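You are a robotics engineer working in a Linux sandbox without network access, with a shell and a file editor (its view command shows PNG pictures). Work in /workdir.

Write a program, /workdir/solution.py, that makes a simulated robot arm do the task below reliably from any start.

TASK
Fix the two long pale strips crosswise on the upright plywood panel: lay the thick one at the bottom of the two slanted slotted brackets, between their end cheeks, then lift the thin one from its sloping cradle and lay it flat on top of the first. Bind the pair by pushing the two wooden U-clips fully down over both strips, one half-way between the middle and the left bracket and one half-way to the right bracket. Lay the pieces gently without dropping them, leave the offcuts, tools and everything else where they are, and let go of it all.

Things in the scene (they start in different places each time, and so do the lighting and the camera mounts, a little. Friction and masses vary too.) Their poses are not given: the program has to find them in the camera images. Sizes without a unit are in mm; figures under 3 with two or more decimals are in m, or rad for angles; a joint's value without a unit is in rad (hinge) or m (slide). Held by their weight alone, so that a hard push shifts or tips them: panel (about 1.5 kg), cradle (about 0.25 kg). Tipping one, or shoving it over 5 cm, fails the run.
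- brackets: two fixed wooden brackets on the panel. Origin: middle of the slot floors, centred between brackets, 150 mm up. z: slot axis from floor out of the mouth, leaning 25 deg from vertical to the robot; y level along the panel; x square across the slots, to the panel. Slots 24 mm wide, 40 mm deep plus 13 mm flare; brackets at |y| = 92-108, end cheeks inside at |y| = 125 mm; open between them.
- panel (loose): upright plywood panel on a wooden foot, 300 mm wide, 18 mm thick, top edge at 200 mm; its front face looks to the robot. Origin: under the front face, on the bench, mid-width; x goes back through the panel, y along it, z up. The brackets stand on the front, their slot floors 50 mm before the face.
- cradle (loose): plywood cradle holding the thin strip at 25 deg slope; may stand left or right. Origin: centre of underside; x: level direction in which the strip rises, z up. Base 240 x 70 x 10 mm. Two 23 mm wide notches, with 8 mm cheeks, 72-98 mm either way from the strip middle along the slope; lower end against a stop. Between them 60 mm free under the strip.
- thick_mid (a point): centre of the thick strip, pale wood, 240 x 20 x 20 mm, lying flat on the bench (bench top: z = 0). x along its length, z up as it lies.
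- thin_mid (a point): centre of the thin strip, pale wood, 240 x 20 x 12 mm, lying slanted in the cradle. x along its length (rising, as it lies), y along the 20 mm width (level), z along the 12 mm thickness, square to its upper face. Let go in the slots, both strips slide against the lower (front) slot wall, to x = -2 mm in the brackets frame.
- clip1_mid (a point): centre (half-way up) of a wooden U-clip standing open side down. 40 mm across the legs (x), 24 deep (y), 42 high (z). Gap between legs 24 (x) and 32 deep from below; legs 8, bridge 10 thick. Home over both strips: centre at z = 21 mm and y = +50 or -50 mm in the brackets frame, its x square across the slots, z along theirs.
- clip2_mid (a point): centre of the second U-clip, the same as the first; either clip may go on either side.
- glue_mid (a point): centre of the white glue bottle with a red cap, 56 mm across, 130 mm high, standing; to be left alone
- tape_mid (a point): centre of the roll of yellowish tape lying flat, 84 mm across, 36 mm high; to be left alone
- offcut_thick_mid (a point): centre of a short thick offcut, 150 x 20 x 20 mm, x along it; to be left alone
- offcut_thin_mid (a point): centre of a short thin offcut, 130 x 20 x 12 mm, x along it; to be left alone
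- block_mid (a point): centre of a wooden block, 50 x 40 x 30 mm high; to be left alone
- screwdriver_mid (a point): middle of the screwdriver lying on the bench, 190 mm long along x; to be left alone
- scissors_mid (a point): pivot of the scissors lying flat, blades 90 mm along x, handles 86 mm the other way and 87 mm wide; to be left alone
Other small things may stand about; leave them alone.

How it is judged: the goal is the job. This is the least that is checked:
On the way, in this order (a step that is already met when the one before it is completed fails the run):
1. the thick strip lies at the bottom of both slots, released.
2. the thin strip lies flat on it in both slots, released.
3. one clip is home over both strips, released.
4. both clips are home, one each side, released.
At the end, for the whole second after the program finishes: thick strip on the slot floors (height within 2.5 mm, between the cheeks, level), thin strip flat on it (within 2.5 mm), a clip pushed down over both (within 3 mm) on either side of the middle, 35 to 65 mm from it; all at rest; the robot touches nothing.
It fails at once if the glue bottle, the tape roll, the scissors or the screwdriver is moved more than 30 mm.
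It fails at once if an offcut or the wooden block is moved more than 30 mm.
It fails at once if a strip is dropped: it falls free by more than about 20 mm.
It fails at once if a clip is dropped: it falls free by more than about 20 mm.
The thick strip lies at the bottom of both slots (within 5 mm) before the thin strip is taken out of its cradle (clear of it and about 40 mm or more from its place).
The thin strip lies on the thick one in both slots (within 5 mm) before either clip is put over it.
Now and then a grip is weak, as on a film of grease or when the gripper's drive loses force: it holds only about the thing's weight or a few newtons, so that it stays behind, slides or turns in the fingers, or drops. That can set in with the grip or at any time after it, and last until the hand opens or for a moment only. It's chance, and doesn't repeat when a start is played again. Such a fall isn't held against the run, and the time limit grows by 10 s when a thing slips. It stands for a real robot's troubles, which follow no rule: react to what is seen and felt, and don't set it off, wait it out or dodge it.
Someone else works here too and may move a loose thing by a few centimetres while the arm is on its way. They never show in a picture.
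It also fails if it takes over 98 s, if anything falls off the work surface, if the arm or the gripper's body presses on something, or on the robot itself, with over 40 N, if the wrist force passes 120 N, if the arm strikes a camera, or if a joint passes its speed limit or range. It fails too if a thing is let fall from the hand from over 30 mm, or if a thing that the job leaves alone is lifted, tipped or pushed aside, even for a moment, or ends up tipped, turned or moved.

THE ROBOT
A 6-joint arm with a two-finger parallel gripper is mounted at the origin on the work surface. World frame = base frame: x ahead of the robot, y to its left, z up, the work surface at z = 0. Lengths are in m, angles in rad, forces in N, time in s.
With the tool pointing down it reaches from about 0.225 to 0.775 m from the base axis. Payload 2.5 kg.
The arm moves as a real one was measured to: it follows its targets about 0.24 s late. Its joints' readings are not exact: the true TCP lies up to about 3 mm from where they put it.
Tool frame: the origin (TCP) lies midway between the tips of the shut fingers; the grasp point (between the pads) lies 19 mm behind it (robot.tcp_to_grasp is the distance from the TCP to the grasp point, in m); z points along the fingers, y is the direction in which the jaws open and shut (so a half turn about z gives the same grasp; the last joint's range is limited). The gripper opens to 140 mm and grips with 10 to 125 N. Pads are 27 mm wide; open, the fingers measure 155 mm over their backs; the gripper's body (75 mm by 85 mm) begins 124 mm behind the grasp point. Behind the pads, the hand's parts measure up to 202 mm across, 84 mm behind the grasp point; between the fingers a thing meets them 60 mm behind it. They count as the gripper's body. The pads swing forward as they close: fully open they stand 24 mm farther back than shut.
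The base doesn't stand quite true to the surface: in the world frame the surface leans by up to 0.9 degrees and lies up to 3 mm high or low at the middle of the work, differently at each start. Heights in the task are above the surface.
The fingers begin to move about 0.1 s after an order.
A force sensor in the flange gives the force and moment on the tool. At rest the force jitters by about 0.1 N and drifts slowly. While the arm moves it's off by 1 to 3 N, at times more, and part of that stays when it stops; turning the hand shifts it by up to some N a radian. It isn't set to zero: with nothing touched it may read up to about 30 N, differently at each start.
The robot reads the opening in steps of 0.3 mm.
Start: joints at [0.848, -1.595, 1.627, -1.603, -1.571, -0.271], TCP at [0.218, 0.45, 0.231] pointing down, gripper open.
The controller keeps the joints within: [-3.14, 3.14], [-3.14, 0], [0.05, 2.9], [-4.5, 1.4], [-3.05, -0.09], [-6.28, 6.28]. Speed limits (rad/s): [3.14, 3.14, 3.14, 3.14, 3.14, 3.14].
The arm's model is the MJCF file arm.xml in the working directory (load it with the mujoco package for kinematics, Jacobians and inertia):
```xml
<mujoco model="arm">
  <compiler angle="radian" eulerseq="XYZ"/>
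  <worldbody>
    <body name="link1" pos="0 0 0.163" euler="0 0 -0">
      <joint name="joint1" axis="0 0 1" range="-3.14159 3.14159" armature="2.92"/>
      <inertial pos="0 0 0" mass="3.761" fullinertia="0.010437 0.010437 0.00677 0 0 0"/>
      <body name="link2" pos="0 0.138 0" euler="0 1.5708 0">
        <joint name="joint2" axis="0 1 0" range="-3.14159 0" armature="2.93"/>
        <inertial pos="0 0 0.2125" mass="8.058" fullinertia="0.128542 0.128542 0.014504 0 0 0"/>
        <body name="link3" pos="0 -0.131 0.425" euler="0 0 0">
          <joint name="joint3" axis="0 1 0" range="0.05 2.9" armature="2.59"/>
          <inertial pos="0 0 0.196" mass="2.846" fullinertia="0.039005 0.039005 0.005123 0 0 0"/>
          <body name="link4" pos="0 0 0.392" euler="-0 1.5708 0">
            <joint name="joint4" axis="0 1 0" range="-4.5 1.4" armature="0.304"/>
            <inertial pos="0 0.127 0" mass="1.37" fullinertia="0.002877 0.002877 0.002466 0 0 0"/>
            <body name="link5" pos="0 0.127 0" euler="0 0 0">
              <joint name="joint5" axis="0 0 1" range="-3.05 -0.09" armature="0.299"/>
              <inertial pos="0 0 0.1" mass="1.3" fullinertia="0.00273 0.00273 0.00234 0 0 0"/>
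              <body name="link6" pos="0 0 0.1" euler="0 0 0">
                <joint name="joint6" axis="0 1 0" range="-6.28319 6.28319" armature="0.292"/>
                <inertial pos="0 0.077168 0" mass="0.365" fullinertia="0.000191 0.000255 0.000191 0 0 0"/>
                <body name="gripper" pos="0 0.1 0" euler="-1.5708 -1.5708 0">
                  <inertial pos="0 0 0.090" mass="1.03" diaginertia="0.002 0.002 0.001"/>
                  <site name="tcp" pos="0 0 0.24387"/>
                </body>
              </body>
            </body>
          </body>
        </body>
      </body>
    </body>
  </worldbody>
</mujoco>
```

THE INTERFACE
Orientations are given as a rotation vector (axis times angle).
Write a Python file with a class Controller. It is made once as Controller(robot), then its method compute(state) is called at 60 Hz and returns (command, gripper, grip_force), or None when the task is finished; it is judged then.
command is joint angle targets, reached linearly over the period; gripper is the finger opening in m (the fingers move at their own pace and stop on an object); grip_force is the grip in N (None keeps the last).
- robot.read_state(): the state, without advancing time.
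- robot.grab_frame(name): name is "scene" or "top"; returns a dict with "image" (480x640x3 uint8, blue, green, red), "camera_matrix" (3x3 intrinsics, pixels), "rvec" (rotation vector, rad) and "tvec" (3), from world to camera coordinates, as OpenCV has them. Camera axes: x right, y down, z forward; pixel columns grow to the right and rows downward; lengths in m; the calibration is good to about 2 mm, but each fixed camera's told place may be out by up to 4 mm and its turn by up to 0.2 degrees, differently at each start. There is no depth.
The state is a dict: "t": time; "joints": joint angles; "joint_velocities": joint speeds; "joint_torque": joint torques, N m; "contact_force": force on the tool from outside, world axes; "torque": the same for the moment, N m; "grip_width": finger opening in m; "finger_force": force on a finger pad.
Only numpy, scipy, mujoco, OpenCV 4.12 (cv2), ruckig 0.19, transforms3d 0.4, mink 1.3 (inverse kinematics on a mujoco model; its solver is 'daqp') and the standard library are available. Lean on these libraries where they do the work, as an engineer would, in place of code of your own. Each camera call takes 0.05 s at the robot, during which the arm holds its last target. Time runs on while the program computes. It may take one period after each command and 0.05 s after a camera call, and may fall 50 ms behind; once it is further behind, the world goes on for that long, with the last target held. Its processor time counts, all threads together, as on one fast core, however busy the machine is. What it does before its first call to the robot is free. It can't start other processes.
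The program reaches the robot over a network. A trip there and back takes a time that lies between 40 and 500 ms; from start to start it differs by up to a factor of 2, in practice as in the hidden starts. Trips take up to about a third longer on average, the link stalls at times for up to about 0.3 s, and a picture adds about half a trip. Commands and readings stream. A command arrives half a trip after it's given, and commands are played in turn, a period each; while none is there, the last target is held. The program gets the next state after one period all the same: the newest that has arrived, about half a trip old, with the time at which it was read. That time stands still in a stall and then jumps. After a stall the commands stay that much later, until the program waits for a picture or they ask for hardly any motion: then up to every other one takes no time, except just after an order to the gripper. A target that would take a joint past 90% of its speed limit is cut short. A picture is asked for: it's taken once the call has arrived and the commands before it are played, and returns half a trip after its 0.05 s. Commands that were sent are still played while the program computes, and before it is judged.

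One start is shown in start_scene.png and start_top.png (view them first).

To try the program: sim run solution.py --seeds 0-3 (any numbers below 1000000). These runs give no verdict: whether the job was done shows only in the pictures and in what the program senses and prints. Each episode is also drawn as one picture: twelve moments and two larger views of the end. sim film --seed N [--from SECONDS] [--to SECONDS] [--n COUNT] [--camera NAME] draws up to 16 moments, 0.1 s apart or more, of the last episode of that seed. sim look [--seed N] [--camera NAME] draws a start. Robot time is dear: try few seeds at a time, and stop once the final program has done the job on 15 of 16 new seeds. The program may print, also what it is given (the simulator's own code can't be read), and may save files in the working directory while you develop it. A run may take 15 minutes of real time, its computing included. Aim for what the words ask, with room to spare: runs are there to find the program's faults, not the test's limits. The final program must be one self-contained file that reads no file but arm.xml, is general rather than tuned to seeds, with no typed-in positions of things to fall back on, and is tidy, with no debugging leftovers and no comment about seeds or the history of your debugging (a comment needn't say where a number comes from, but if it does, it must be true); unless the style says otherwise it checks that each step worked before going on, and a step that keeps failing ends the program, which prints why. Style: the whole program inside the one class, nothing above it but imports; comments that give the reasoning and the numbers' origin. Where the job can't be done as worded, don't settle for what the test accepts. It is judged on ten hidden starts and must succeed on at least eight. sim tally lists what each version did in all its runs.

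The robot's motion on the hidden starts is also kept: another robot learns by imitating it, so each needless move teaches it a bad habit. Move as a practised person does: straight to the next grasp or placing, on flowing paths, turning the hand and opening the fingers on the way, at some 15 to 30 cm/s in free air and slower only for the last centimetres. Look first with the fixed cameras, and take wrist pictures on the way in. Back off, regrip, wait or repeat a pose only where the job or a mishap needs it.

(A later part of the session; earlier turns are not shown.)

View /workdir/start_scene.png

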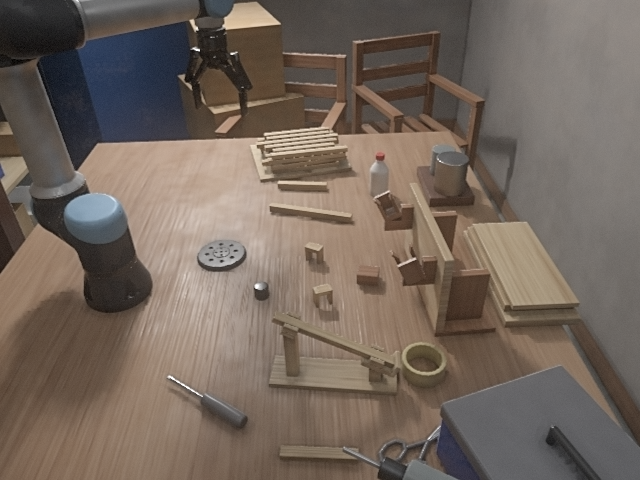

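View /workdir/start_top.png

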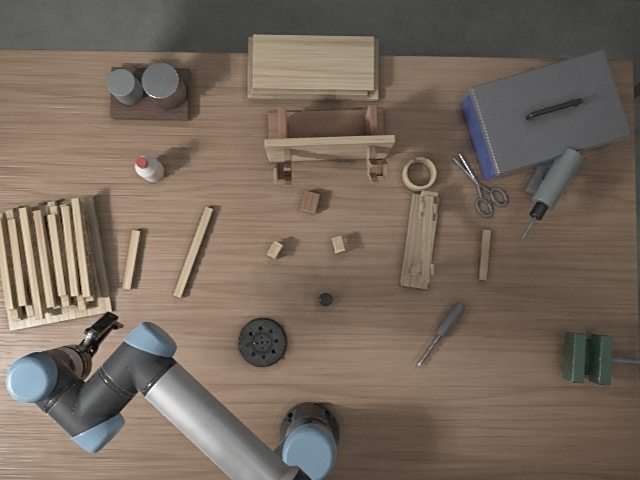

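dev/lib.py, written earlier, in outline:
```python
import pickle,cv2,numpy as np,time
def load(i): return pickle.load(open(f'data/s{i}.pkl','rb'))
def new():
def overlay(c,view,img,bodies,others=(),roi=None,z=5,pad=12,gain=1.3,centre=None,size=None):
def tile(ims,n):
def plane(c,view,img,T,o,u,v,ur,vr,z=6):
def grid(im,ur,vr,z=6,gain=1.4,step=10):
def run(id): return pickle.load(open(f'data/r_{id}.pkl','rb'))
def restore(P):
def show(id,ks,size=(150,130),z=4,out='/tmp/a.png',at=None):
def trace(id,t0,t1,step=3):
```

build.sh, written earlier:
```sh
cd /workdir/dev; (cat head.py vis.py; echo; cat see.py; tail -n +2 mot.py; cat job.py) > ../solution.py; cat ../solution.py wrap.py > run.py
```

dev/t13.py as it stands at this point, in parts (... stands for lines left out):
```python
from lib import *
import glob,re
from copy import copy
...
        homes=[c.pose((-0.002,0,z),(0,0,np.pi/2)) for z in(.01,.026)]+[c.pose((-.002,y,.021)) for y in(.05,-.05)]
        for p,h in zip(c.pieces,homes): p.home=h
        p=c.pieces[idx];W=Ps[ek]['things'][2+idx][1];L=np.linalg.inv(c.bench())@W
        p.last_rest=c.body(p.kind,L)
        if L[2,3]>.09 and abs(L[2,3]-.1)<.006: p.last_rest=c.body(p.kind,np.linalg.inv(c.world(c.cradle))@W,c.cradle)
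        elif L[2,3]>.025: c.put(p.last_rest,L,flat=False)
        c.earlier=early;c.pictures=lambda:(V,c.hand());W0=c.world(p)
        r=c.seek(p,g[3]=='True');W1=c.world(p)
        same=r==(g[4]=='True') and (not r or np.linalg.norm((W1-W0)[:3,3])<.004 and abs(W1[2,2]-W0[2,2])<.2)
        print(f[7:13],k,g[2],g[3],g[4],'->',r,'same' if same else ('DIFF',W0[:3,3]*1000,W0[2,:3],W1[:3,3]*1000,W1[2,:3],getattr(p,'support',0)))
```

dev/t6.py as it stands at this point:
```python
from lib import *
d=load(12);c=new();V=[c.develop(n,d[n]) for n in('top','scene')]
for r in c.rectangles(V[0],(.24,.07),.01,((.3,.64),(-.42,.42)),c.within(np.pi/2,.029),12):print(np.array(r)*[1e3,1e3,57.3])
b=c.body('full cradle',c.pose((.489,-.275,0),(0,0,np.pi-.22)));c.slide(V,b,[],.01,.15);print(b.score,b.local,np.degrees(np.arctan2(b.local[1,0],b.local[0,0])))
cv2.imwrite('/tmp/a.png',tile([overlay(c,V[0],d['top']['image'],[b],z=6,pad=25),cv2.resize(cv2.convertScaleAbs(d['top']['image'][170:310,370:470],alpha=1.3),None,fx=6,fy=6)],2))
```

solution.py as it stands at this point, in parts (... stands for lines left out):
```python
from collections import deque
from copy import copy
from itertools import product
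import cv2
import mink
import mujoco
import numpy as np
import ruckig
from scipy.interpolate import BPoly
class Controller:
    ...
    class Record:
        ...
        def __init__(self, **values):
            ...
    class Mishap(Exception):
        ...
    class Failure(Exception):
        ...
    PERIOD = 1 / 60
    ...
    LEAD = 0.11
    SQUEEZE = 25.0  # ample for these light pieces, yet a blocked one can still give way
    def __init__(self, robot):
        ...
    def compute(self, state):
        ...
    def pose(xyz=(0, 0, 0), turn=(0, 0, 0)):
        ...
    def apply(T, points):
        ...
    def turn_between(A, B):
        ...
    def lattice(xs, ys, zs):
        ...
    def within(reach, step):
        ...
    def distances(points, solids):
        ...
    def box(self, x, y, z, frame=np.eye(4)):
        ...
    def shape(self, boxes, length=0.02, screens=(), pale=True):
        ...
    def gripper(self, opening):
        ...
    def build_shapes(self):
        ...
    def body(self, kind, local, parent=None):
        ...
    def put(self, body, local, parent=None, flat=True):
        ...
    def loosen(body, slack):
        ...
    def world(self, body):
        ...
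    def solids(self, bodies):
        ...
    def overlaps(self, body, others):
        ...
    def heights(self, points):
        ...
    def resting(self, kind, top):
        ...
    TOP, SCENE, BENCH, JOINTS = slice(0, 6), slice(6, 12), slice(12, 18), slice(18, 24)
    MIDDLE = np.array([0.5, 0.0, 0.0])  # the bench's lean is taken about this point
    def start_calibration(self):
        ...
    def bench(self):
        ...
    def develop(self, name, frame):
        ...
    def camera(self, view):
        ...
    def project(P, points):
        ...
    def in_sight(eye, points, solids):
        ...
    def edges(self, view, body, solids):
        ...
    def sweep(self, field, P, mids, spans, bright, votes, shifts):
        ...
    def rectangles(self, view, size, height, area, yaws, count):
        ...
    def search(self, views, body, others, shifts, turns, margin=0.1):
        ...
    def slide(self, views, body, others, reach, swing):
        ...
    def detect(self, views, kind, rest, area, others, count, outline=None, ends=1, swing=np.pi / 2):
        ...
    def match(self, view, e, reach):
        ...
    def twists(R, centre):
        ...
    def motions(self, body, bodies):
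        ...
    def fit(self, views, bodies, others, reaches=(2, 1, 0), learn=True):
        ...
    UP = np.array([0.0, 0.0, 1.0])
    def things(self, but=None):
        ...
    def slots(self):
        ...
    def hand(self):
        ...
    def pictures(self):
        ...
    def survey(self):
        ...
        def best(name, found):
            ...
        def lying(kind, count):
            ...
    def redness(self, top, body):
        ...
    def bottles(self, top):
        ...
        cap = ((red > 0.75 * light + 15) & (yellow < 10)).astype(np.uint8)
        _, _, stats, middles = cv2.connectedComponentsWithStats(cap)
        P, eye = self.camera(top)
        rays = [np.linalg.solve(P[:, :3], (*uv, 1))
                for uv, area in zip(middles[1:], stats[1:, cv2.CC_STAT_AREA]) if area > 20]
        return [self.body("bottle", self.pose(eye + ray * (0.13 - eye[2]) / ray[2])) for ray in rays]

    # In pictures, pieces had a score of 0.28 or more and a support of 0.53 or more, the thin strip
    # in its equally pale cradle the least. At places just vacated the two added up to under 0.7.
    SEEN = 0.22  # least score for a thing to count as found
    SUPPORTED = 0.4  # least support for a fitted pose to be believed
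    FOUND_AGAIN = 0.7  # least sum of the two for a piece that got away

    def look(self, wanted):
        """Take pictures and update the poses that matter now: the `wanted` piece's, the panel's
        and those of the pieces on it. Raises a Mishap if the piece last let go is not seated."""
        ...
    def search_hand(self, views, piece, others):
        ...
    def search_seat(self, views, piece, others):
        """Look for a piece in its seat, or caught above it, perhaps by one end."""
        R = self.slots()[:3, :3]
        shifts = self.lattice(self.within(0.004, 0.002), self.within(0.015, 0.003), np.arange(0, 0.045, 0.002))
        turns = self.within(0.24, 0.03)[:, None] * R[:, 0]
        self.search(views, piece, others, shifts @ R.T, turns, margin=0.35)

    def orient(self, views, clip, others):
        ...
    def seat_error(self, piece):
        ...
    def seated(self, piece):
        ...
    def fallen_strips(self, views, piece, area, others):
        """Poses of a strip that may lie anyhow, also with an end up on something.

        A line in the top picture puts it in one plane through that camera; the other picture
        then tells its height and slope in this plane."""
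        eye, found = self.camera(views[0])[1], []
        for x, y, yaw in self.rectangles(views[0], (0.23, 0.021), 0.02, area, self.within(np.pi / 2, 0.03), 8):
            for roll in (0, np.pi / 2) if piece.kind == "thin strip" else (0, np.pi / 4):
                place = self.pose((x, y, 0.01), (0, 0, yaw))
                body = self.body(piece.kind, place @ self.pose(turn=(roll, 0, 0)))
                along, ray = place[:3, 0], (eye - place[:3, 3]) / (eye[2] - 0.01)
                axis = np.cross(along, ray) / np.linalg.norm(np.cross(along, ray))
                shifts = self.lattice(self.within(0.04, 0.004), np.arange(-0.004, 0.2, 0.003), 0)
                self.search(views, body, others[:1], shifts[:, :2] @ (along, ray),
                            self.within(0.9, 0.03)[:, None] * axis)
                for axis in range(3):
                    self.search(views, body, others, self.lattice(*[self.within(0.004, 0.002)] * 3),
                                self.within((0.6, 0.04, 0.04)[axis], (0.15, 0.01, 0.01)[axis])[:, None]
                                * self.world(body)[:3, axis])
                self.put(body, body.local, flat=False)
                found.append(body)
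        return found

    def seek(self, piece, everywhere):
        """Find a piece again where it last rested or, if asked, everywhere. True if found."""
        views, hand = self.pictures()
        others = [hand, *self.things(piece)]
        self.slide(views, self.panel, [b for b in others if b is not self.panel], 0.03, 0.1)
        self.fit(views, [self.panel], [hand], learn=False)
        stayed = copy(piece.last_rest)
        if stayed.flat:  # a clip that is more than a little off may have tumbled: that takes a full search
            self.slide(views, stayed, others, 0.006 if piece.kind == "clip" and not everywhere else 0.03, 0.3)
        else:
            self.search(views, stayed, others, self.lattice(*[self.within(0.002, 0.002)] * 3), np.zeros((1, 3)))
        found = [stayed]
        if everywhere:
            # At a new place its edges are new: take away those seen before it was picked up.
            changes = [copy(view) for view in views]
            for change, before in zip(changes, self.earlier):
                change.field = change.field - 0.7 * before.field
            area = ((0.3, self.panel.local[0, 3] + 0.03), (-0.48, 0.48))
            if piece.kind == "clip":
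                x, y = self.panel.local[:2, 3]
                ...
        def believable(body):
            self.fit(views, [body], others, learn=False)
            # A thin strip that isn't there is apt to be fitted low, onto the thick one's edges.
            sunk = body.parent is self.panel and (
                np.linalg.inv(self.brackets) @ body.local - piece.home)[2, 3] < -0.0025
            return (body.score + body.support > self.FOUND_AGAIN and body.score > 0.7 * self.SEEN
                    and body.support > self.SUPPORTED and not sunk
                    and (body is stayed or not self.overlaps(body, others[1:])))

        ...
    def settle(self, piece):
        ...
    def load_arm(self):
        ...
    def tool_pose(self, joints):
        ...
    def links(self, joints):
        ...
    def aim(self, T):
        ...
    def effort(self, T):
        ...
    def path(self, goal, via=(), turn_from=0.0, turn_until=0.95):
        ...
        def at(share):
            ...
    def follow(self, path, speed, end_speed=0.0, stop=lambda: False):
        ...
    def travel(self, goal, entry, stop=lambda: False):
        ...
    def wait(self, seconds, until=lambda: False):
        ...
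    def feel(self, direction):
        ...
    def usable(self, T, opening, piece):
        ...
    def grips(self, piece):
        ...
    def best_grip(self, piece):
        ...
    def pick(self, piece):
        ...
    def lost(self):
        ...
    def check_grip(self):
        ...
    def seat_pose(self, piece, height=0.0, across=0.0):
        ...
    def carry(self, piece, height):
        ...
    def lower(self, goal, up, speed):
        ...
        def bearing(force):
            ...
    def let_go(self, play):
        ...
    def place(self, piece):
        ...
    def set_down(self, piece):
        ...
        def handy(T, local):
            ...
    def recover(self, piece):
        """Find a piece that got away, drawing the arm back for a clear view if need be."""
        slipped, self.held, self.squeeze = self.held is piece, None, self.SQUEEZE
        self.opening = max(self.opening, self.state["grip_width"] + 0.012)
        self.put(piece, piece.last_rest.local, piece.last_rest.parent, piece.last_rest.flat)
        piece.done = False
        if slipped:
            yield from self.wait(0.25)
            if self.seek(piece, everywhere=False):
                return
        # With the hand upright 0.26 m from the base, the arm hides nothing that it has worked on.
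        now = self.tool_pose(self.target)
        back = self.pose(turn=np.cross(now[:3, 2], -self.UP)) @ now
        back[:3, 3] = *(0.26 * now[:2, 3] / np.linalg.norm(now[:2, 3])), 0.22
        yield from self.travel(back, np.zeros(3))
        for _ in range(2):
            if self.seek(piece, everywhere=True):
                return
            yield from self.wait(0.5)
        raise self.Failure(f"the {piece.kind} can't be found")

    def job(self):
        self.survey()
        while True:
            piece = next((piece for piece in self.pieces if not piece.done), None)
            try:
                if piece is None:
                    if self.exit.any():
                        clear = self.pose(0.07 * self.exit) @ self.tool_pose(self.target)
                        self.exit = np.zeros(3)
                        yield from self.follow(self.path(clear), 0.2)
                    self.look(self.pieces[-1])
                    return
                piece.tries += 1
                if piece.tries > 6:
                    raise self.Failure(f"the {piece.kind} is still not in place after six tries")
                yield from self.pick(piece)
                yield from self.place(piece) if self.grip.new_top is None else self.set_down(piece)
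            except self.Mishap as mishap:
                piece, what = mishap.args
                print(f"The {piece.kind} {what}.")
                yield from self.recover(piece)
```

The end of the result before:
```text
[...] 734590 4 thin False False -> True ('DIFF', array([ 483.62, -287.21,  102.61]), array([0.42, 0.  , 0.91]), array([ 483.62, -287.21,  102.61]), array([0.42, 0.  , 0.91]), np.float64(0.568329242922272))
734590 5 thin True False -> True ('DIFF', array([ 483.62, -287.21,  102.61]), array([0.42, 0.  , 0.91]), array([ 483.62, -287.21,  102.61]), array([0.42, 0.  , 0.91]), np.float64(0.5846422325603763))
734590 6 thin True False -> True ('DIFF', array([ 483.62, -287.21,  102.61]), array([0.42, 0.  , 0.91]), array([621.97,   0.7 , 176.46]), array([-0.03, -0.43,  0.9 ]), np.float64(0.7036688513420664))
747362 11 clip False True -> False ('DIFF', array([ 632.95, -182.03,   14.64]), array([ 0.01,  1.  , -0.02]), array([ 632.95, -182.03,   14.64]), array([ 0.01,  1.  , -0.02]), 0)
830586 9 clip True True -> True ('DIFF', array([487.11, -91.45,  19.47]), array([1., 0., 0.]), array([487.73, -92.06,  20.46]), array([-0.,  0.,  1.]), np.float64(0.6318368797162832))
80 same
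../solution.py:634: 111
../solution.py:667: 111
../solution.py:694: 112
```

```bash
cd /workdir/dev && python - <<'E'
from lib import *
P=run('734590')['pics'][6];c,B,V=restore(P);c.panel=B[0]
print(c.apply(np.linalg.inv(c.slots()),np.array([.62197,.0007,.17646]))*1000, c.apply(np.linalg.inv(c.slots()),c.world(B[2])[:3,3])*1000)
E
sed -i 's/^        r=c.seek(p,g\[3\]/        if "734590" in f:\n            fit=c.fit\n            def spy(v,b,*a,**k):\n                fit(v,b,*a,**k)\n                if b[0].kind==p.kind and b[0].score>.15: print("   ",b[0].score,b[0].support,c.world(b[0])[:3,3],b[0].parent is c.panel)\n            c.fit=spy\n        r=c.seek(p,g[3]/' t13.py; sed 's/r_\*/r_734590/' t13.py > t14.py; python t14.py | cut -c1-150
```

```text
[ 2.1  -0.24 25.61] [-1.79 -0.01 10.  ]
    0.2782584869617683 0.568329242922272 [ 0.49 -0.29  0.1 ] False
734590 4 thin False False -> True ('DIFF', array([ 483.62, -287.21,  102.61]), array([0.42, 0.  , 0.91]), array([ 483.62, -287.21,  102.61]), array([0
    0.3128761533224627 0.5846422325603763 [ 0.49 -0.29  0.1 ] False
    0.16126302768777806 0.27687930956842427 [ 0.55 -0.47  0.09] False
    0.20068204933906084 0.5627789239670303 [ 0.48 -0.29  0.1 ] False
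    0.152748213650137 0.21871862444482287 [ 0.63 -0.38  0.18] False
    0.17786987508953445 0.19143664715479947 [ 0.57 -0.26  0.18] False
    0.1671529125381917 0.21662044780326464 [ 0.57 -0.26  0.18] False
    0.3061242459276879 0.7159654574221539 [ 0.62 -0.    0.18] True
734590 5 thin True False -> True ('DIFF', array([ 483.62, -287.21,  102.61]), array([0.42, 0.  , 0.91]), array([ 483.62, -287.21,  102.61]), array([0.
    0.3247982480166237 0.5738243540316736 [ 0.49 -0.29  0.1 ] False
    0.1945680993437847 0.563551539819262 [ 0.48 -0.29  0.1 ] False
    0.21110033750537086 0.4495431938212726 [ 0.43 -0.45  0.06] False
    0.16465564174579844 0.40481584098962603 [ 0.48 -0.39  0.21] False
    0.2065419178078682 0.3511199978873376 [ 0.42 -0.43  0.14] False
    0.16627531038631116 0.20570975681839399 [ 0.37 -0.42  0.2 ] False
    0.20531584194052444 0.45851819487953194 [ 0.44 -0.44  0.06] False
    0.19141153538830302 0.316199585884909 [ 0.44 -0.4   0.21] False
    0.32705956099504224 0.7036688513420664 [0.62 0.   0.18] True
734590 6 thin True False -> True ('DIFF', array([ 483.62, -287.21,  102.61]), array([0.42, 0.  , 0.91]), array([621.97,   0.7 , 176.46]), array([-0.03
```

```bash
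cd /workdir/dev && python - <<'E'
def sub(f,a,b):
    s=open(f).read();assert s.count(a)==1,(f,a,s.count(a));open(f,'w').write(s.replace(a,b))
sub('see.py','''            # A thin strip that isn't there is apt to be fitted low, onto the thick one's edges.
            sunk = body.parent is self.panel and (
                np.linalg.inv(self.brackets) @ body.local - piece.home)[2, 3] < -0.0025
            return (body.score + body.support > self.FOUND_AGAIN and body.score > 0.7 * self.SEEN
                    and body.support > self.SUPPORTED and not sunk
                    and (body is stayed or not self.overlaps(body, others[1:])))
''','''            if body.parent is self.panel and piece.kind == "thin strip":
                # Fitted too low or too far back, it has only borrowed the thick strip's edges.
                across, _, height = (np.linalg.inv(self.brackets) @ body.local - piece.home)[:3, 3]
                if across > 0.0025 or height < -0.0025:
                    return False
            return (body.score + body.support > self.FOUND_AGAIN and body.score > 0.7 * self.SEEN
                    and body.support > self.SUPPORTED
                    and (body is stayed or not self.overlaps(body, others[1:])))
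''')
sub('see.py','''        if stayed.flat:  # a clip that is more than a little off may have tumbled: that takes a full search
            self.slide(views, stayed, others, 0.006 if piece.kind == "clip" and not everywhere else 0.03, 0.3)
        else:
            self.search(views, stayed, others, self.lattice(*[self.within(0.002, 0.002)] * 3), np.zeros((1, 3)))
''','''        if stayed.flat:  # a clip that is more than a little off may have tumbled: that takes a full search
            reach = 0.006 if piece.kind == "clip" and not everywhere else 0.03
            self.slide(views, stayed, others, reach, 0.3)
        else:
            nearby = self.lattice(*[self.within(0.002, 0.002)] * 3)
            self.search(views, stayed, others, nearby, np.zeros((1, 3)))
''')
sub('see.py','''        shifts = self.lattice(self.within(0.004, 0.002), self.within(0.015, 0.003), np.arange(0, 0.045, 0.002))
''','''        heights = np.arange(0, 0.045, 0.002)
        shifts = self.lattice(self.within(0.004, 0.002), self.within(0.015, 0.003), heights)
''')
sub('see.py','''        for x, y, yaw in self.rectangles(views[0], (0.23, 0.021), 0.02, area, self.within(np.pi / 2, 0.03), 8):
''','''        yaws = self.within(np.pi / 2, 0.03)
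        for x, y, yaw in self.rectangles(views[0], (0.23, 0.021), 0.02, area, yaws, 8):
''')
E
cd ..; sh dev/build.sh; cd dev; python t13.py | awk '/same/{n++;next}/^ /{next}{print}END{print n,"same"}' | cut -c1-220;  awk 'length>110{print FILENAME":"FNR": "length}' ../solution.py; cd ..;  sim run dev/run.py --seeds 32 | cut -c1-170
```

```text
451796 11 thin True True -> True ('DIFF', array([606.53,  -8.96, 192.26]), array([-0.07, -0.43,  0.9 ]), array([616.04,  -7.93, 176.77]), array([0.01, 0.9 , 0.43]), np.float64(0.8154277271211491))
451796 14 thin True False -> True ('DIFF', array([605.92,  -7.42, 192.63]), array([-0.07, -0.43,  0.9 ]), array([615.86,  -7.88, 176.72]), array([0.01, 0.9 , 0.44]), np.float64(0.818103531411845))
451796 15 thin True False -> True ('DIFF', array([605.95,  -7.37, 192.62]), array([-0.07, -0.43,  0.9 ]), array([615.9 ,  -7.87, 176.73]), array([0.01, 0.9 , 0.44]), np.float64(0.8142477042006482))
581075 9 thin True True -> False ('DIFF', array([647.29,  16.45, 174.53]), array([-0.01, -0.42,  0.91]), array([647.29,  16.45, 174.53]), array([-0.01, -0.42,  0.91]), 0)
734590 4 thin False False -> True ('DIFF', array([ 483.62, -287.21,  102.61]), array([0.42, 0.  , 0.91]), array([ 483.62, -287.21,  102.61]), array([0.42, 0.  , 0.91]), np.float64(0.568329242922272))
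734590 5 thin True False -> True ('DIFF', array([ 483.62, -287.21,  102.61]), array([0.42, 0.  , 0.91]), array([ 483.62, -287.21,  102.61]), array([0.42, 0.  , 0.91]), np.float64(0.5846422325603763))
734590 6 thin True False -> True ('DIFF', array([ 483.62, -287.21,  102.61]), array([0.42, 0.  , 0.91]), array([ 483.62, -287.21,  102.61]), array([0.42, 0.  , 0.91]), np.float64(0.5738243540316736))
747362 11 clip False True -> False ('DIFF', array([ 632.95, -182.03,   14.64]), array([ 0.01,  1.  , -0.02]), array([ 632.95, -182.03,   14.64]), array([ 0.01,  1.  , -0.02]), 0)
830586 9 clip True True -> True ('DIFF', array([487.11, -91.45,  19.47]), array([1., 0., 0.]), array([487.73, -92.06,  20.46]), array([-0.,  0.,  1.]), np.float64(0.6318368797162832))
79 same
seed 32: ran (38.03 s, 2.22 s of it while the program computed)
  peaks (forces smoothed over 0.04 s; joint_speed as a share of its limit): {'wrist_N': 18.18, 'joint_speed': 0.52}
  printed:
    log 207893
    0.3 survey panel 0.67 cradle 0.59 thick 0.69 thin 0.57 clip 0.77 clip 0.77 block 0.00 bottle 0.00
    3.9 #1 pick thick cpu0.09 pan 0.46/0.68 0.63/0.70 d [3.5 0.3 0.5] [ 0.   0.  -0.1]
    8.3 #2 carry thick cpu0.08 pan 0.42/0.69 0.35/0.63 d [-0.3  0.2 -3.5] [-0.  -0.9  0. ]
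    10.1    lower True gap 3.0 My 0.00..0.12 Fz 1.4 4.2
    13.1 #3 pick thin cpu0.22 pan 0.44/0.69 0.00/0.56 d [ 4.4 -2.9  1.1] [0. 0. 0.] | thick 0.72 [ 0.3  0.4 -0.1]
    17.6 #4 carry thin cpu0.08 pan 0.41/0.69 0.46/0.65 d [ 0.2  0.1 -0.6] [ 0.  -0.1 -0. ] | thick 0.71 [ 0.2  0.2 -0.2]
    19.2    lower True gap 1.1 My 0.00..0.04 Fz 1.5 1.3
    21.6 #5 pick clip cpu0.09 pan 0.41/0.68 0.59/0.73 d [ 4.  -2.4  0.1] [0.  0.  0.2] | thick 0.64 [-0.2  0.1 -0.1] | thin 0.72 [0.3 0.9 0.2]
    25.4 #6 carry clip cpu0.07 pan 0.44/0.69 0.25/0.65 d [ 0.1  0.1 -0.5] [-0. -0.  0.] | thick 0.74 [-0.4  0.1  0. ] | thin 0.61 [0.4 1.1 0.3]
    27.1    lower True gap 0.3 My 0.00..0.16 Fz 1.5 5.0
    29.7 #7 pick clip cpu0.09 pan 0.44/0.69 0.55/0.69 d [ 4.1 -2.6 -0.1] [ 0. -0.  0.] | thin 0.73 [0.3 1.  0.4] | clip 0.75 [-1.5  0.1 -0.1]
    33.4 #8 carry clip cpu0.07 pan 0.45/0.69 0.28/0.62 d [ 0.1  0.  -0.2] [-0. -0. -0.] | thin 0.66 [0.3 1.  0.4] | clip 0.75 [-1.4  0.1  0.2]
    35.1    lower True gap 0.4 My 0.00..0.11 Fz 1.2 0.8
    36.6 #9 after clip cpu0.09 pan 0.42/0.69 0.36/0.59 d [-0.8 -0.5 -1.2] [-1.5  0.  -0.6] | clip 0.73 [-1.4  0.2  0.1] | clip 0.59 [-1.9 -0.2 -0.4]
seed 32 drawn, picture: /workdir/pics/film_67_32.png
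1 run
```

```bash
cd /workdir/dev && python - <<'E'
def sub(f,a,b):
    s=open(f).read();assert s.count(a)==1,(f,a,s.count(a));open(f,'w').write(s.replace(a,b))
sub('see.py','''    # In pictures, pieces had a score of 0.28 or more and a support of 0.53 or more, the thin strip
    # in its equally pale cradle the least. At places just vacated the two added up to under 0.7.
''','''    # Measured on pieces waiting to be picked: scores from 0.28 and supports from 0.53 up, least for
    # the thin strip in its equally pale cradle. At places just vacated, their sum stayed under 0.7.
''')
sub('job.py','yield from self.wait(0.25)\n','yield from self.wait(0.25)  # for the piece to come to rest\n')
sub('job.py','yield from self.wait(0.5)\n','yield from self.wait(0.5)  # it may still have been tumbling\n')
sub('job.py','''                    self.look(self.pieces[-1])
                    return
''','''                    self.look(self.pieces[-1])
                    print("Done: each strip and each clip was seen in its seat after it was let go.")
                    return
''')
E
cd ..; sh dev/build.sh; grep -n -i "seed\|debug\|open(\|pickle\|TODO" solution.py; python - <<'E'
import ast,re
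s=open('/workdir/solution.py').read();t=ast.parse(s)
print([type(n).__name__ for n in t.body])
for f in ast.walk(t):
    if isinstance(f,ast.FunctionDef):
        st={n.id for n in ast.walk(f) if isinstance(n,ast.Name) and isinstance(n.ctx,ast.Store)}|{a.arg for a in f.args.args}
        ld={n.id for n in ast.walk(f) if isinstance(n,ast.Name) and isinstance(n.ctx,ast.Load)}
        if st-ld-{'_'}: print(f.name,st-ld)
        if len(re.findall(r'\b'+f.name+r'\b',s))<2: print('unused',f.name)
st={n.attr for n in ast.walk(t) if isinstance(n,ast.Attribute) and isinstance(n.ctx,ast.Store)}
ld={n.attr for n in ast.walk(t) if isinstance(n,ast.Attribute) and isinstance(n.ctx,ast.Load)}
print(st-ld)
E
sim run solution.py --seeds 100-107 | cut -c1-220
```

```text
['ImportFrom', 'ImportFrom', 'ImportFrom', 'Import', 'Import', 'Import', 'Import', 'Import', 'ImportFrom', 'ClassDef']
unused compute
search {'row'}
{'target_velocity', 'target_position', 'current_velocity', 'max_jerk', 'control_interface', 'max_velocity', 'max_acceleration'}
seed 100: ran (41.4 s, 2.46 s of it while the program computed)
  peaks (forces smoothed over 0.04 s; joint_speed as a share of its limit): {'wrist_N': 23.23, 'joint_speed': 0.6}
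  printed:
    The thick strip slipped out of the fingers.
    Done: each strip and each clip was seen in its seat after it was let go.
seed 101: ran (40.99 s, 2.43 s of it while the program computed)
  peaks (forces smoothed over 0.04 s; joint_speed as a share of its limit): {'wrist_N': 34.94, 'joint_speed': 0.34}
  printed:
    Done: each strip and each clip was seen in its seat after it was let go.
seed 102: ran (38.72 s, 2.22 s of it while the program computed)
  peaks (forces smoothed over 0.04 s; joint_speed as a share of its limit): {'wrist_N': 17.33, 'joint_speed': 0.39}; upsets: ['thick_strip was moved 26 mm at 2.7 s']
  printed:
    Done: each strip and each clip was seen in its seat after it was let go.
seed 103: ran (39.18 s, 2.38 s of it while the program computed)
  peaks (forces smoothed over 0.04 s; joint_speed as a share of its limit): {'wrist_N': 15.46, 'joint_speed': 0.38}; upsets: ['thick_strip was moved 18 mm at 4.3 s']
  printed:
    Done: each strip and each clip was seen in its seat after it was let go.
seed 104: ran (40.28 s, 2.22 s of it while the program computed)
  peaks (forces smoothed over 0.04 s; joint_speed as a share of its limit): {'wrist_N': 16.87, 'joint_speed': 0.61}
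  printed:
    Done: each strip and each clip was seen in its seat after it was let go.
seed 105: ran (39.52 s, 2.24 s of it while the program computed)
  peaks (forces smoothed over 0.04 s; joint_speed as a share of its limit): {'wrist_N': 18.43, 'joint_speed': 0.58}; upsets: ['thick_strip was moved 29 mm at 2.9 s']
  printed:
    Done: each strip and each clip was seen in its seat after it was let go.
seed 106: ran (45.65 s, 2.85 s of it while the program computed)
  peaks (forces smoothed over 0.04 s; joint_speed as a share of its limit): {'wrist_N': 17.63, 'joint_speed': 0.54}
  printed:
    The thick strip slipped out of the fingers.
    The thin strip slipped out of the fingers.
    Done: each strip and each clip was seen in its seat after it was let go.
seed 107: ran (38.4 s, 2.41 s of it while the program computed)
  peaks (forces smoothed over 0.04 s; joint_speed as a share of its limit): {'wrist_N': 13.39, 'joint_speed': 0.48}
  printed:
    Done: each strip and each clip was seen in its seat after it was let go.
seed 100 drawn, picture: /workdir/pics/film_75_100.png
seed 101 drawn, picture: /workdir/pics/film_75_101.png
seed 102 drawn, picture: /workdir/pics/film_75_102.png
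seed 103 drawn, picture: /workdir/pics/film_75_103.png
seed 104 drawn, picture: /workdir/pics/film_75_104.png
seed 105 drawn, picture: /workdir/pics/film_75_105.png
seed 106 drawn, picture: /workdir/pics/film_75_106.png
seed 107 drawn, picture: /workdir/pics/film_75_107.png
8 run
```

```bash
cd /workdir; sim run solution.py --seeds 108-115 | cut -c1-220; python - <<'E'
import cv2,glob,numpy as np
ims=[]
for s in range(100,116):
    im=cv2.imread(sorted(glob.glob(f'pics/film_*_{s}.png'))[-1])
    a=im[675+95:675+215,215:405];b=im[675+130:675+300,600+320:600+450]
    a=cv2.resize(a,None,fx=2,fy=2,interpolation=cv2.INTER_CUBIC);b=cv2.resize(b,(184,240),interpolation=cv2.INTER_CUBIC)
    t=np.hstack([a,b]);cv2.putText(t,str(s),(4,18),0,.6,(0,255,255),2);ims.append(t)
cv2.imwrite('/tmp/a.png',np.vstack([np.hstack(ims[i:i+4]) for i in range(0,16,4)]))
E
```

View /tmp/a.png

```text
seed 108: ran (38.53 s, 2.16 s of it while the program computed)
  peaks (forces smoothed over 0.04 s; joint_speed as a share of its limit): {'wrist_N': 12.79, 'joint_speed': 0.57}; upsets: ['thick_strip was moved 27 mm at 4.0 s']
  printed:
    Done: each strip and each clip was seen in its seat after it was let go.
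seed 109: ran (41.63 s, 2.32 s of it while the program computed)
  peaks (forces smoothed over 0.04 s; joint_speed as a share of its limit): {'wrist_N': 21.96, 'joint_speed': 0.54}
  printed:
    Done: each strip and each clip was seen in its seat after it was let go.
seed 110: ran (40.15 s, 2.33 s of it while the program computed)
  peaks (forces smoothed over 0.04 s; joint_speed as a share of its limit): {'wrist_N': 23.45, 'joint_speed': 0.58}
  printed:
    Done: each strip and each clip was seen in its seat after it was let go.
seed 111: ran (39.09 s, 2.32 s of it while the program computed)
  peaks (forces smoothed over 0.04 s; joint_speed as a share of its limit): {'wrist_N': 17.28, 'joint_speed': 0.58}
  printed:
    Done: each strip and each clip was seen in its seat after it was let go.
seed 112: ran (44.22 s, 2.46 s of it while the program computed)
  peaks (forces smoothed over 0.04 s; joint_speed as a share of its limit): {'wrist_N': 16.67, 'joint_speed': 0.36}
  printed:
    The thin strip slipped out of the fingers.
    Done: each strip and each clip was seen in its seat after it was let go.
seed 113: ran (38.93 s, 2.13 s of it while the program computed)
  peaks (forces smoothed over 0.04 s; joint_speed as a share of its limit): {'wrist_N': 19.0, 'joint_speed': 0.6}
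  printed:
    Done: each strip and each clip was seen in its seat after it was let go.
seed 114: ran (39.2 s, 2.34 s of it while the program computed)
  peaks (forces smoothed over 0.04 s; joint_speed as a share of its limit): {'wrist_N': 16.43, 'joint_speed': 0.48}
  printed:
    Done: each strip and each clip was seen in its seat after it was let go.
seed 115: ran (44.29 s, 2.56 s of it while the program computed)
  peaks (forces smoothed over 0.04 s; joint_speed as a share of its limit): {'wrist_N': 16.42, 'joint_speed': 0.34}
  printed:
    The thick strip slipped out of the fingers.
    Done: each strip and each clip was seen in its seat after it was let go.
seed 108 drawn, picture: /workdir/pics/film_83_108.png
seed 109 drawn, picture: /workdir/pics/film_83_109.png
seed 110 drawn, picture: /workdir/pics/film_83_110.png
seed 111 drawn, picture: /workdir/pics/film_83_111.png
seed 112 drawn, picture: /workdir/pics/film_83_112.png
seed 113 drawn, picture: /workdir/pics/film_83_113.png
seed 114 drawn, picture: /workdir/pics/film_83_114.png
seed 115 drawn, picture: /workdir/pics/film_83_115.png
8 run
```

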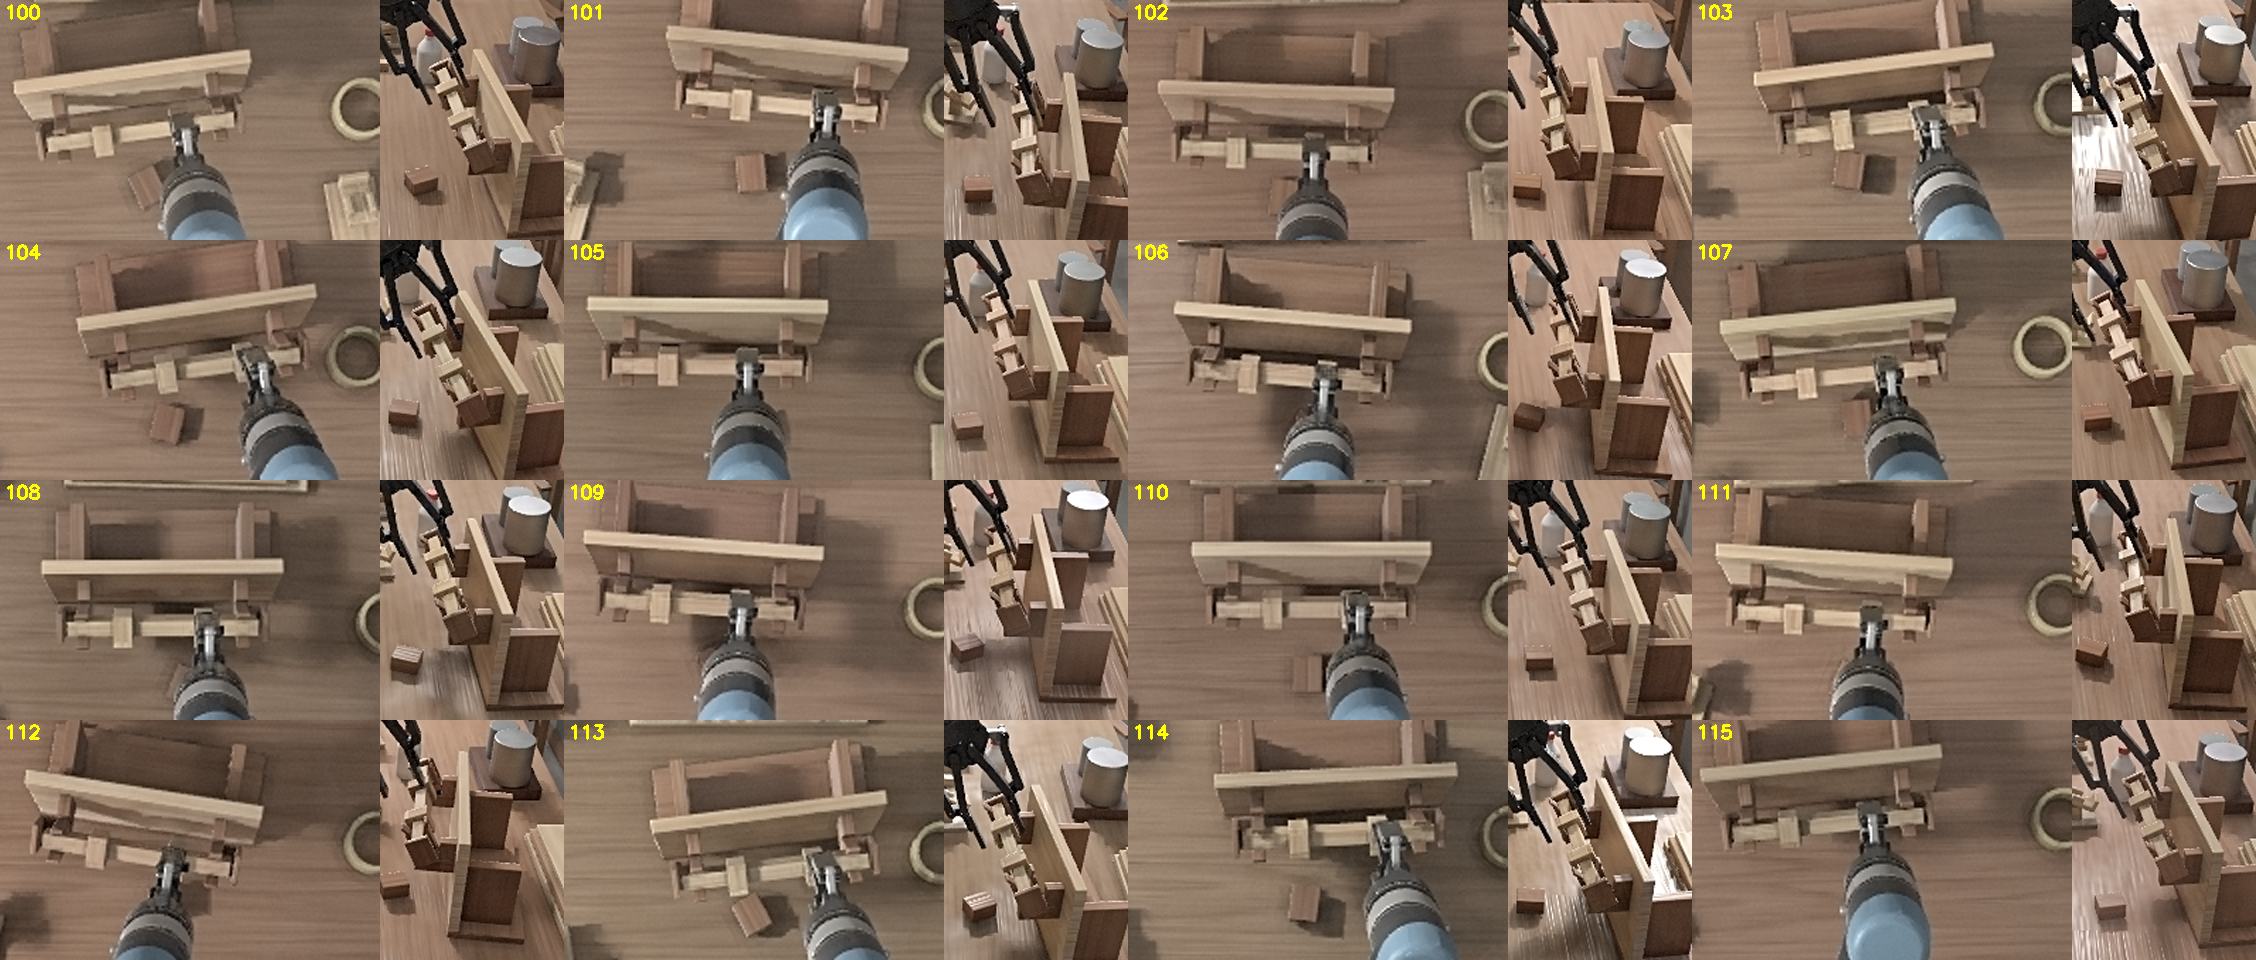

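```bash
cd /workdir; sim tally | tail -5; sim film --seed 101 --from 8 --to 38 --n 16 --camera scene; rm -rf __pycache__; ls
```

```text
version 11, dev/inj.py: 6 runs, on seeds 20-25; peak wrist force 34 N, highest fall 228 mm, largest shift of a thing to be left alone 6 mm
version 12, dev/run.py: 4 runs, on seeds 26-29; peak wrist force 23 N, highest fall 0 mm, largest shift of a thing to be left alone 0 mm
version 13, dev/inj.py: 4 runs, on seeds 30-33; peak wrist force 124 N, highest fall 132 mm, largest shift of a thing to be left alone 1 mm
version 14, dev/run.py: 1 runs, on seeds 32; peak wrist force 18 N, highest fall 0 mm, largest shift of a thing to be left alone 0 mm
version 15, solution.py as it stands: 16 runs, on seeds 100-115; peak wrist force 35 N, highest fall 0 mm, largest shift of a thing to be left alone 2 mm
picture: /workdir/pics/part_5_101.png
arm.xml
dev
pics
solution.py
start_scene.png
start_top.png
```

```bash
cd /workdir; for s in $(seq 100 115); do sim film --seed $s --n 2 --camera top >/dev/null; done; python - <<'E'
import cv2,glob,numpy as np,os
ims=[]
for s in range(100,116):
    im=cv2.imread(max(glob.glob(f'pics/part_*_{s}.png'),key=os.path.getmtime))
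    w=im.shape[1]//2;a,b=im[:,:w],im[:,w:2*w]
    d=cv2.absdiff(cv2.GaussianBlur(a,(0,0),.7),cv2.GaussianBlur(b,(0,0),.7))
    t=np.clip(d.astype(int)*5+a//5,0,255).astype('uint8')[50:350,80:580].copy();cv2.putText(t,str(s),(4,18),0,.6,(0,255,255),2);ims.append(t)
print(im.shape)
cv2.imwrite('/tmp/a.png',np.vstack([np.hstack(ims[i:i+4]) for i in range(0,16,4)]))
E
```

View /tmp/a.png

```text
(450, 1200, 3)
```

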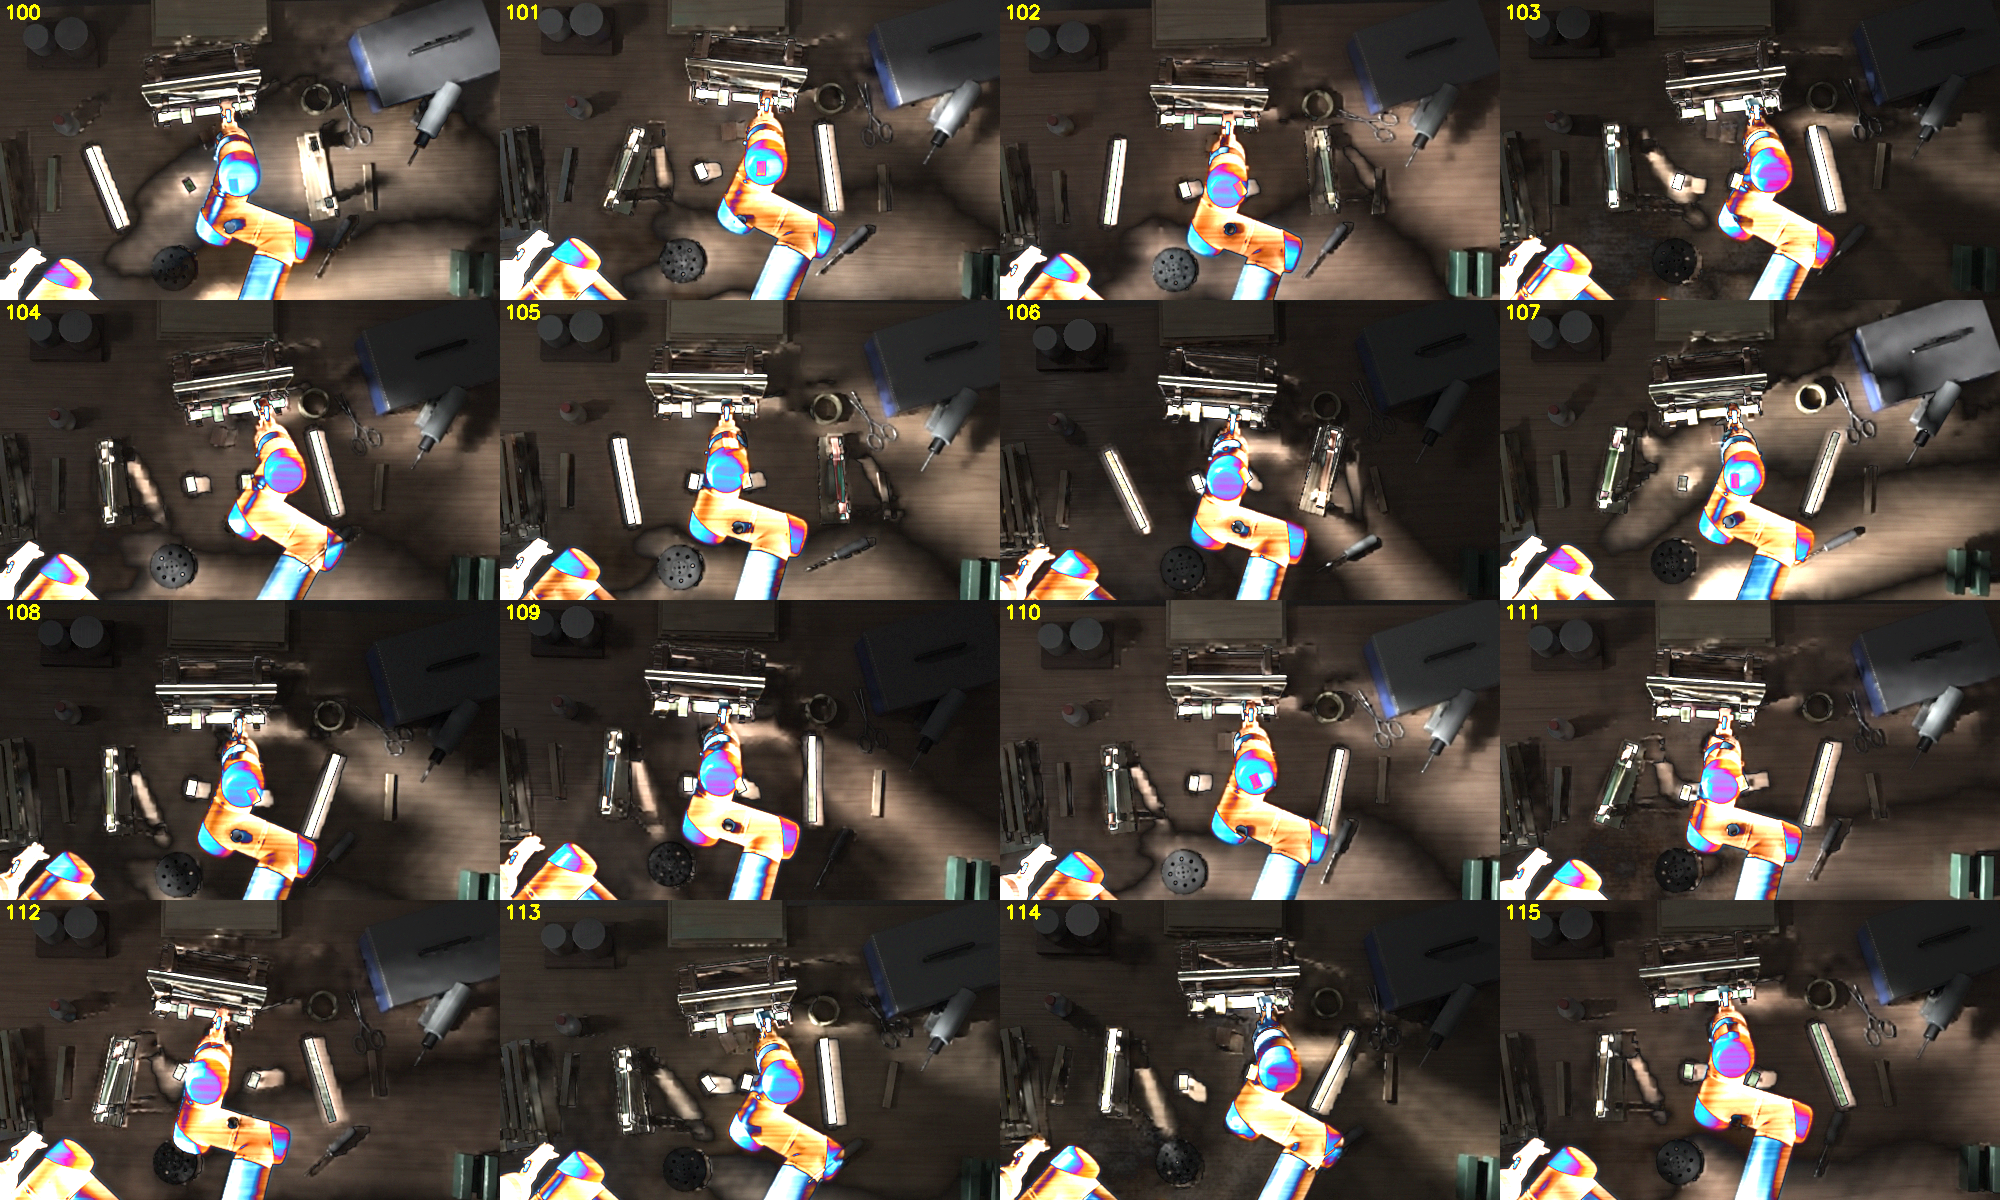

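```bash
cd /workdir/dev; python - <<'E'
from lib import *
for id in ('207893','104266','118994'):
    R=run(id);P0=R['pics'][-1];out=[]
    for P in R['pics']:
        c,B,V=restore(P);c.errors=P0['errors'];row=[]
        for k in (0,1):
            b=c.body(B[k].kind,np.linalg.inv(c.bench())@P0['things'][k][1]);b.slack=np.array([.01,.01,2e-4,.02,.02,.1]);W=c.world(b)
            c.fit(V,[b],[c.hand(),*B[2:6]],learn=False,reaches=(3,1,0))
            row+=[(c.world(b)-W)[:2,3]*1000,np.degrees(c.turn_between(W,c.world(b)))]
        print(id,P['tag'][:12].ljust(12),*row)
R=run('207893');c,B,V=restore(R['pics'][0]);uv=c.project(c.camera(V[0])[0],c.apply(c.world(B[0]),np.array([0,0,.2]))).astype(int)
cv2.imwrite('/tmp/a.png',tile([cv2.resize(R['pics'][k]['frames']['top']['image'][uv[1]-40:uv[1]+45,uv[0]-75:uv[0]+75],None,fx=4,fy=4,interpolation=cv2.INTER_CUBIC) for k in (0,1,3,9)],2))
E
```

View /tmp/a.png

```text
207893 survey       [-4.03  0.5 ] [ 0.03 -0.06  0.09] [-0.44 -0.07] [-0.38  0.89  0.49]
207893 pick thick s [-4.04  0.47] [ 0.03 -0.08  0.1 ] [-0.48 -0.01] [-0.33  0.94  0.55]
207893 carry thick  [-3.89  0.5 ] [-0.06 -0.12  0.04] [-0.33 -0.14] [-0.37  0.95  0.56]
207893 pick thin st [-3.33  0.48] [ 0.06  0.08 -0.  ] [-0.66 -0.08] [-0.49  1.14  0.75]
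207893 carry thin s [-3.27  0.62] [0.03 0.01 0.  ] [-0.34 -0.08] [-0.43  0.89  0.47]
207893 pick clip    [-2.13  0.44] [ 0.02 -0.01  0.05] [-0.29 -0.15] [-0.47  0.82  0.36]
207893 carry clip   [-2.14  0.39] [-0.    0.01  0.03] [-0.38 -0.12] [-0.54  0.88  0.44]
207893 pick clip    [-0.87  0.51] [ 0.06  0.02 -0.13] [-0.48  0.06] [-0.31  0.89  0.44]
207893 carry clip   [-0.78  0.56] [ 0.07  0.01 -0.14] [-0.37 -0.1 ] [-0.44  0.84  0.41]
207893 after clip   [ 0.03 -0.06] [-0.02 -0.02  0.  ] [-0.35 -0.1 ] [-0.49  0.79  0.39]
104266 survey       [-4.37  0.52] [ 0.04 -0.01  0.04] [-0.71  1.25] [0.67 0.65 0.15]
104266 pick thick s [-4.47  0.41] [0.11 0.01 0.06] [-1.    1.29] [0.19 1.15 0.1 ]
104266 carry thick  [-4.52  0.37] [0.01 0.01 0.03] [-0.65  1.01] [0.2  0.69 0.33]
104266 pick thin st [-3.53  0.11] [0.04 0.04 0.06] [-0.47  0.96] [0.04 0.73 0.53]
104266 carry thin s [-3.37  0.24] [-0.   -0.01  0.01] [0.02 1.44] [-0.02  0.55  0.29]
104266 pick clip    [-2.35  0.44] [ 0.05 -0.04  0.01] [0.19 1.46] [-0.03  0.68  0.36]
104266 carry clip   [-2.37  0.42] [ 0.07 -0.03  0.02] [-0.01  1.44] [0.07 0.45 0.26]
104266 pick clip    [-0.7   0.11] [ 0.02 -0.03 -0.16] [-0.1   1.55] [-0.2   0.98  0.27]
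104266 carry clip   [-0.77  0.18] [ 0.03 -0.   -0.15] [-0.19  1.3 ] [0.03 0.57 0.3 ]
104266 after clip   [0.   0.11] [-0.   -0.   -0.03] [-0.03  1.37] [-0.09  0.45  0.26]
118994 survey       [-3.65  0.64] [ 0.05  0.07 -0.35] [-0.27  0.44] [0.42 0.59 0.06]
118994 pick thick s [-3.58  0.59] [ 0.04  0.05 -0.35] [-0.77  0.22] [ 0.04  1.   -0.01]
118994 carry thick  [-3.46  0.62] [ 0.01  0.03 -0.39] [-0.32  0.43] [0.43 0.62 0.03]
118994 pick thin st [-2.6   0.41] [ 0.07  0.1  -0.28] [-0.59  0.51] [0.38 0.62 0.33]
118994 carry thin s [-2.55  0.54] [-0.05  0.07 -0.31] [-0.32  0.45] [0.04 0.97 0.25]
118994 pick clip    [-1.29  0.27] [ 0.04 -0.03 -0.25] [-0.39  0.14] [-0.49  1.07  0.18]
118994 carry clip   [-1.31  0.33] [ 0.04 -0.02 -0.26] [-0.32  0.38] [0.01 1.02 0.29]
118994 pick clip    [-0.72  0.03] [-0.04 -0.02 -0.3 ] [-0.44  0.31] [-0.54  1.12  0.17]
118994 carry clip   [-0.6   0.26] [ 0.02 -0.03 -0.32] [-0.49  0.4 ] [0.05 1.1  0.29]
118994 after clip   [-0.02 -0.07] [-0.04  0.01 -0.01] [-0.37  0.42] [0.04 1.08 0.3 ]
```

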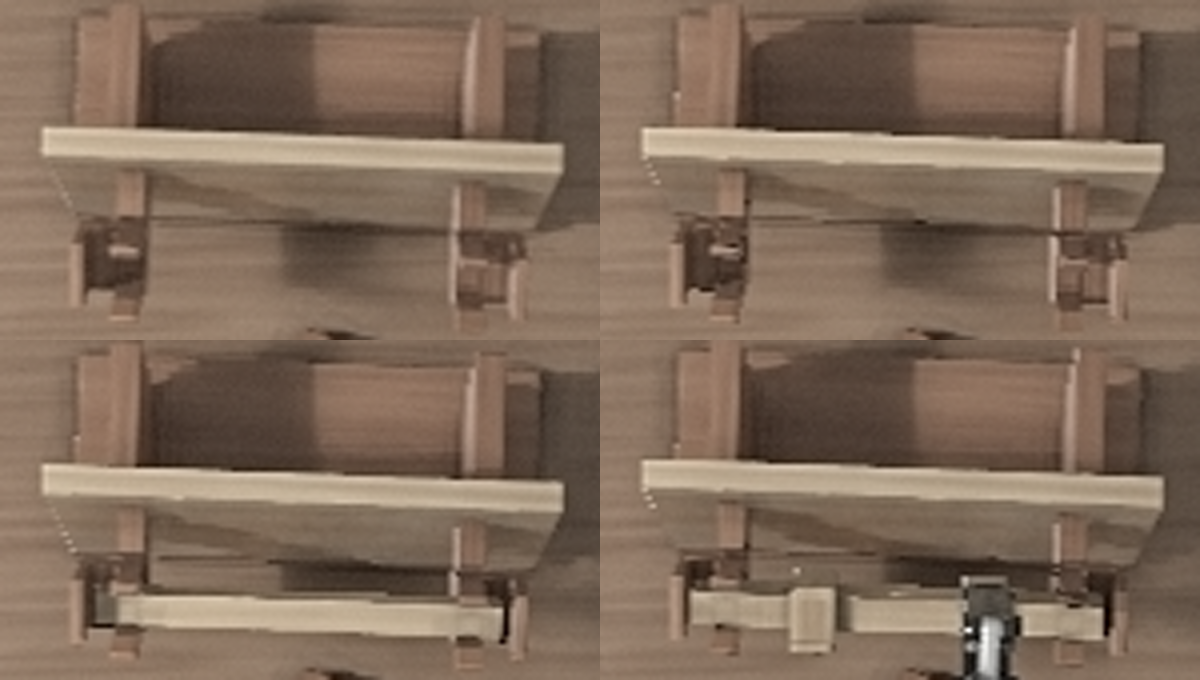

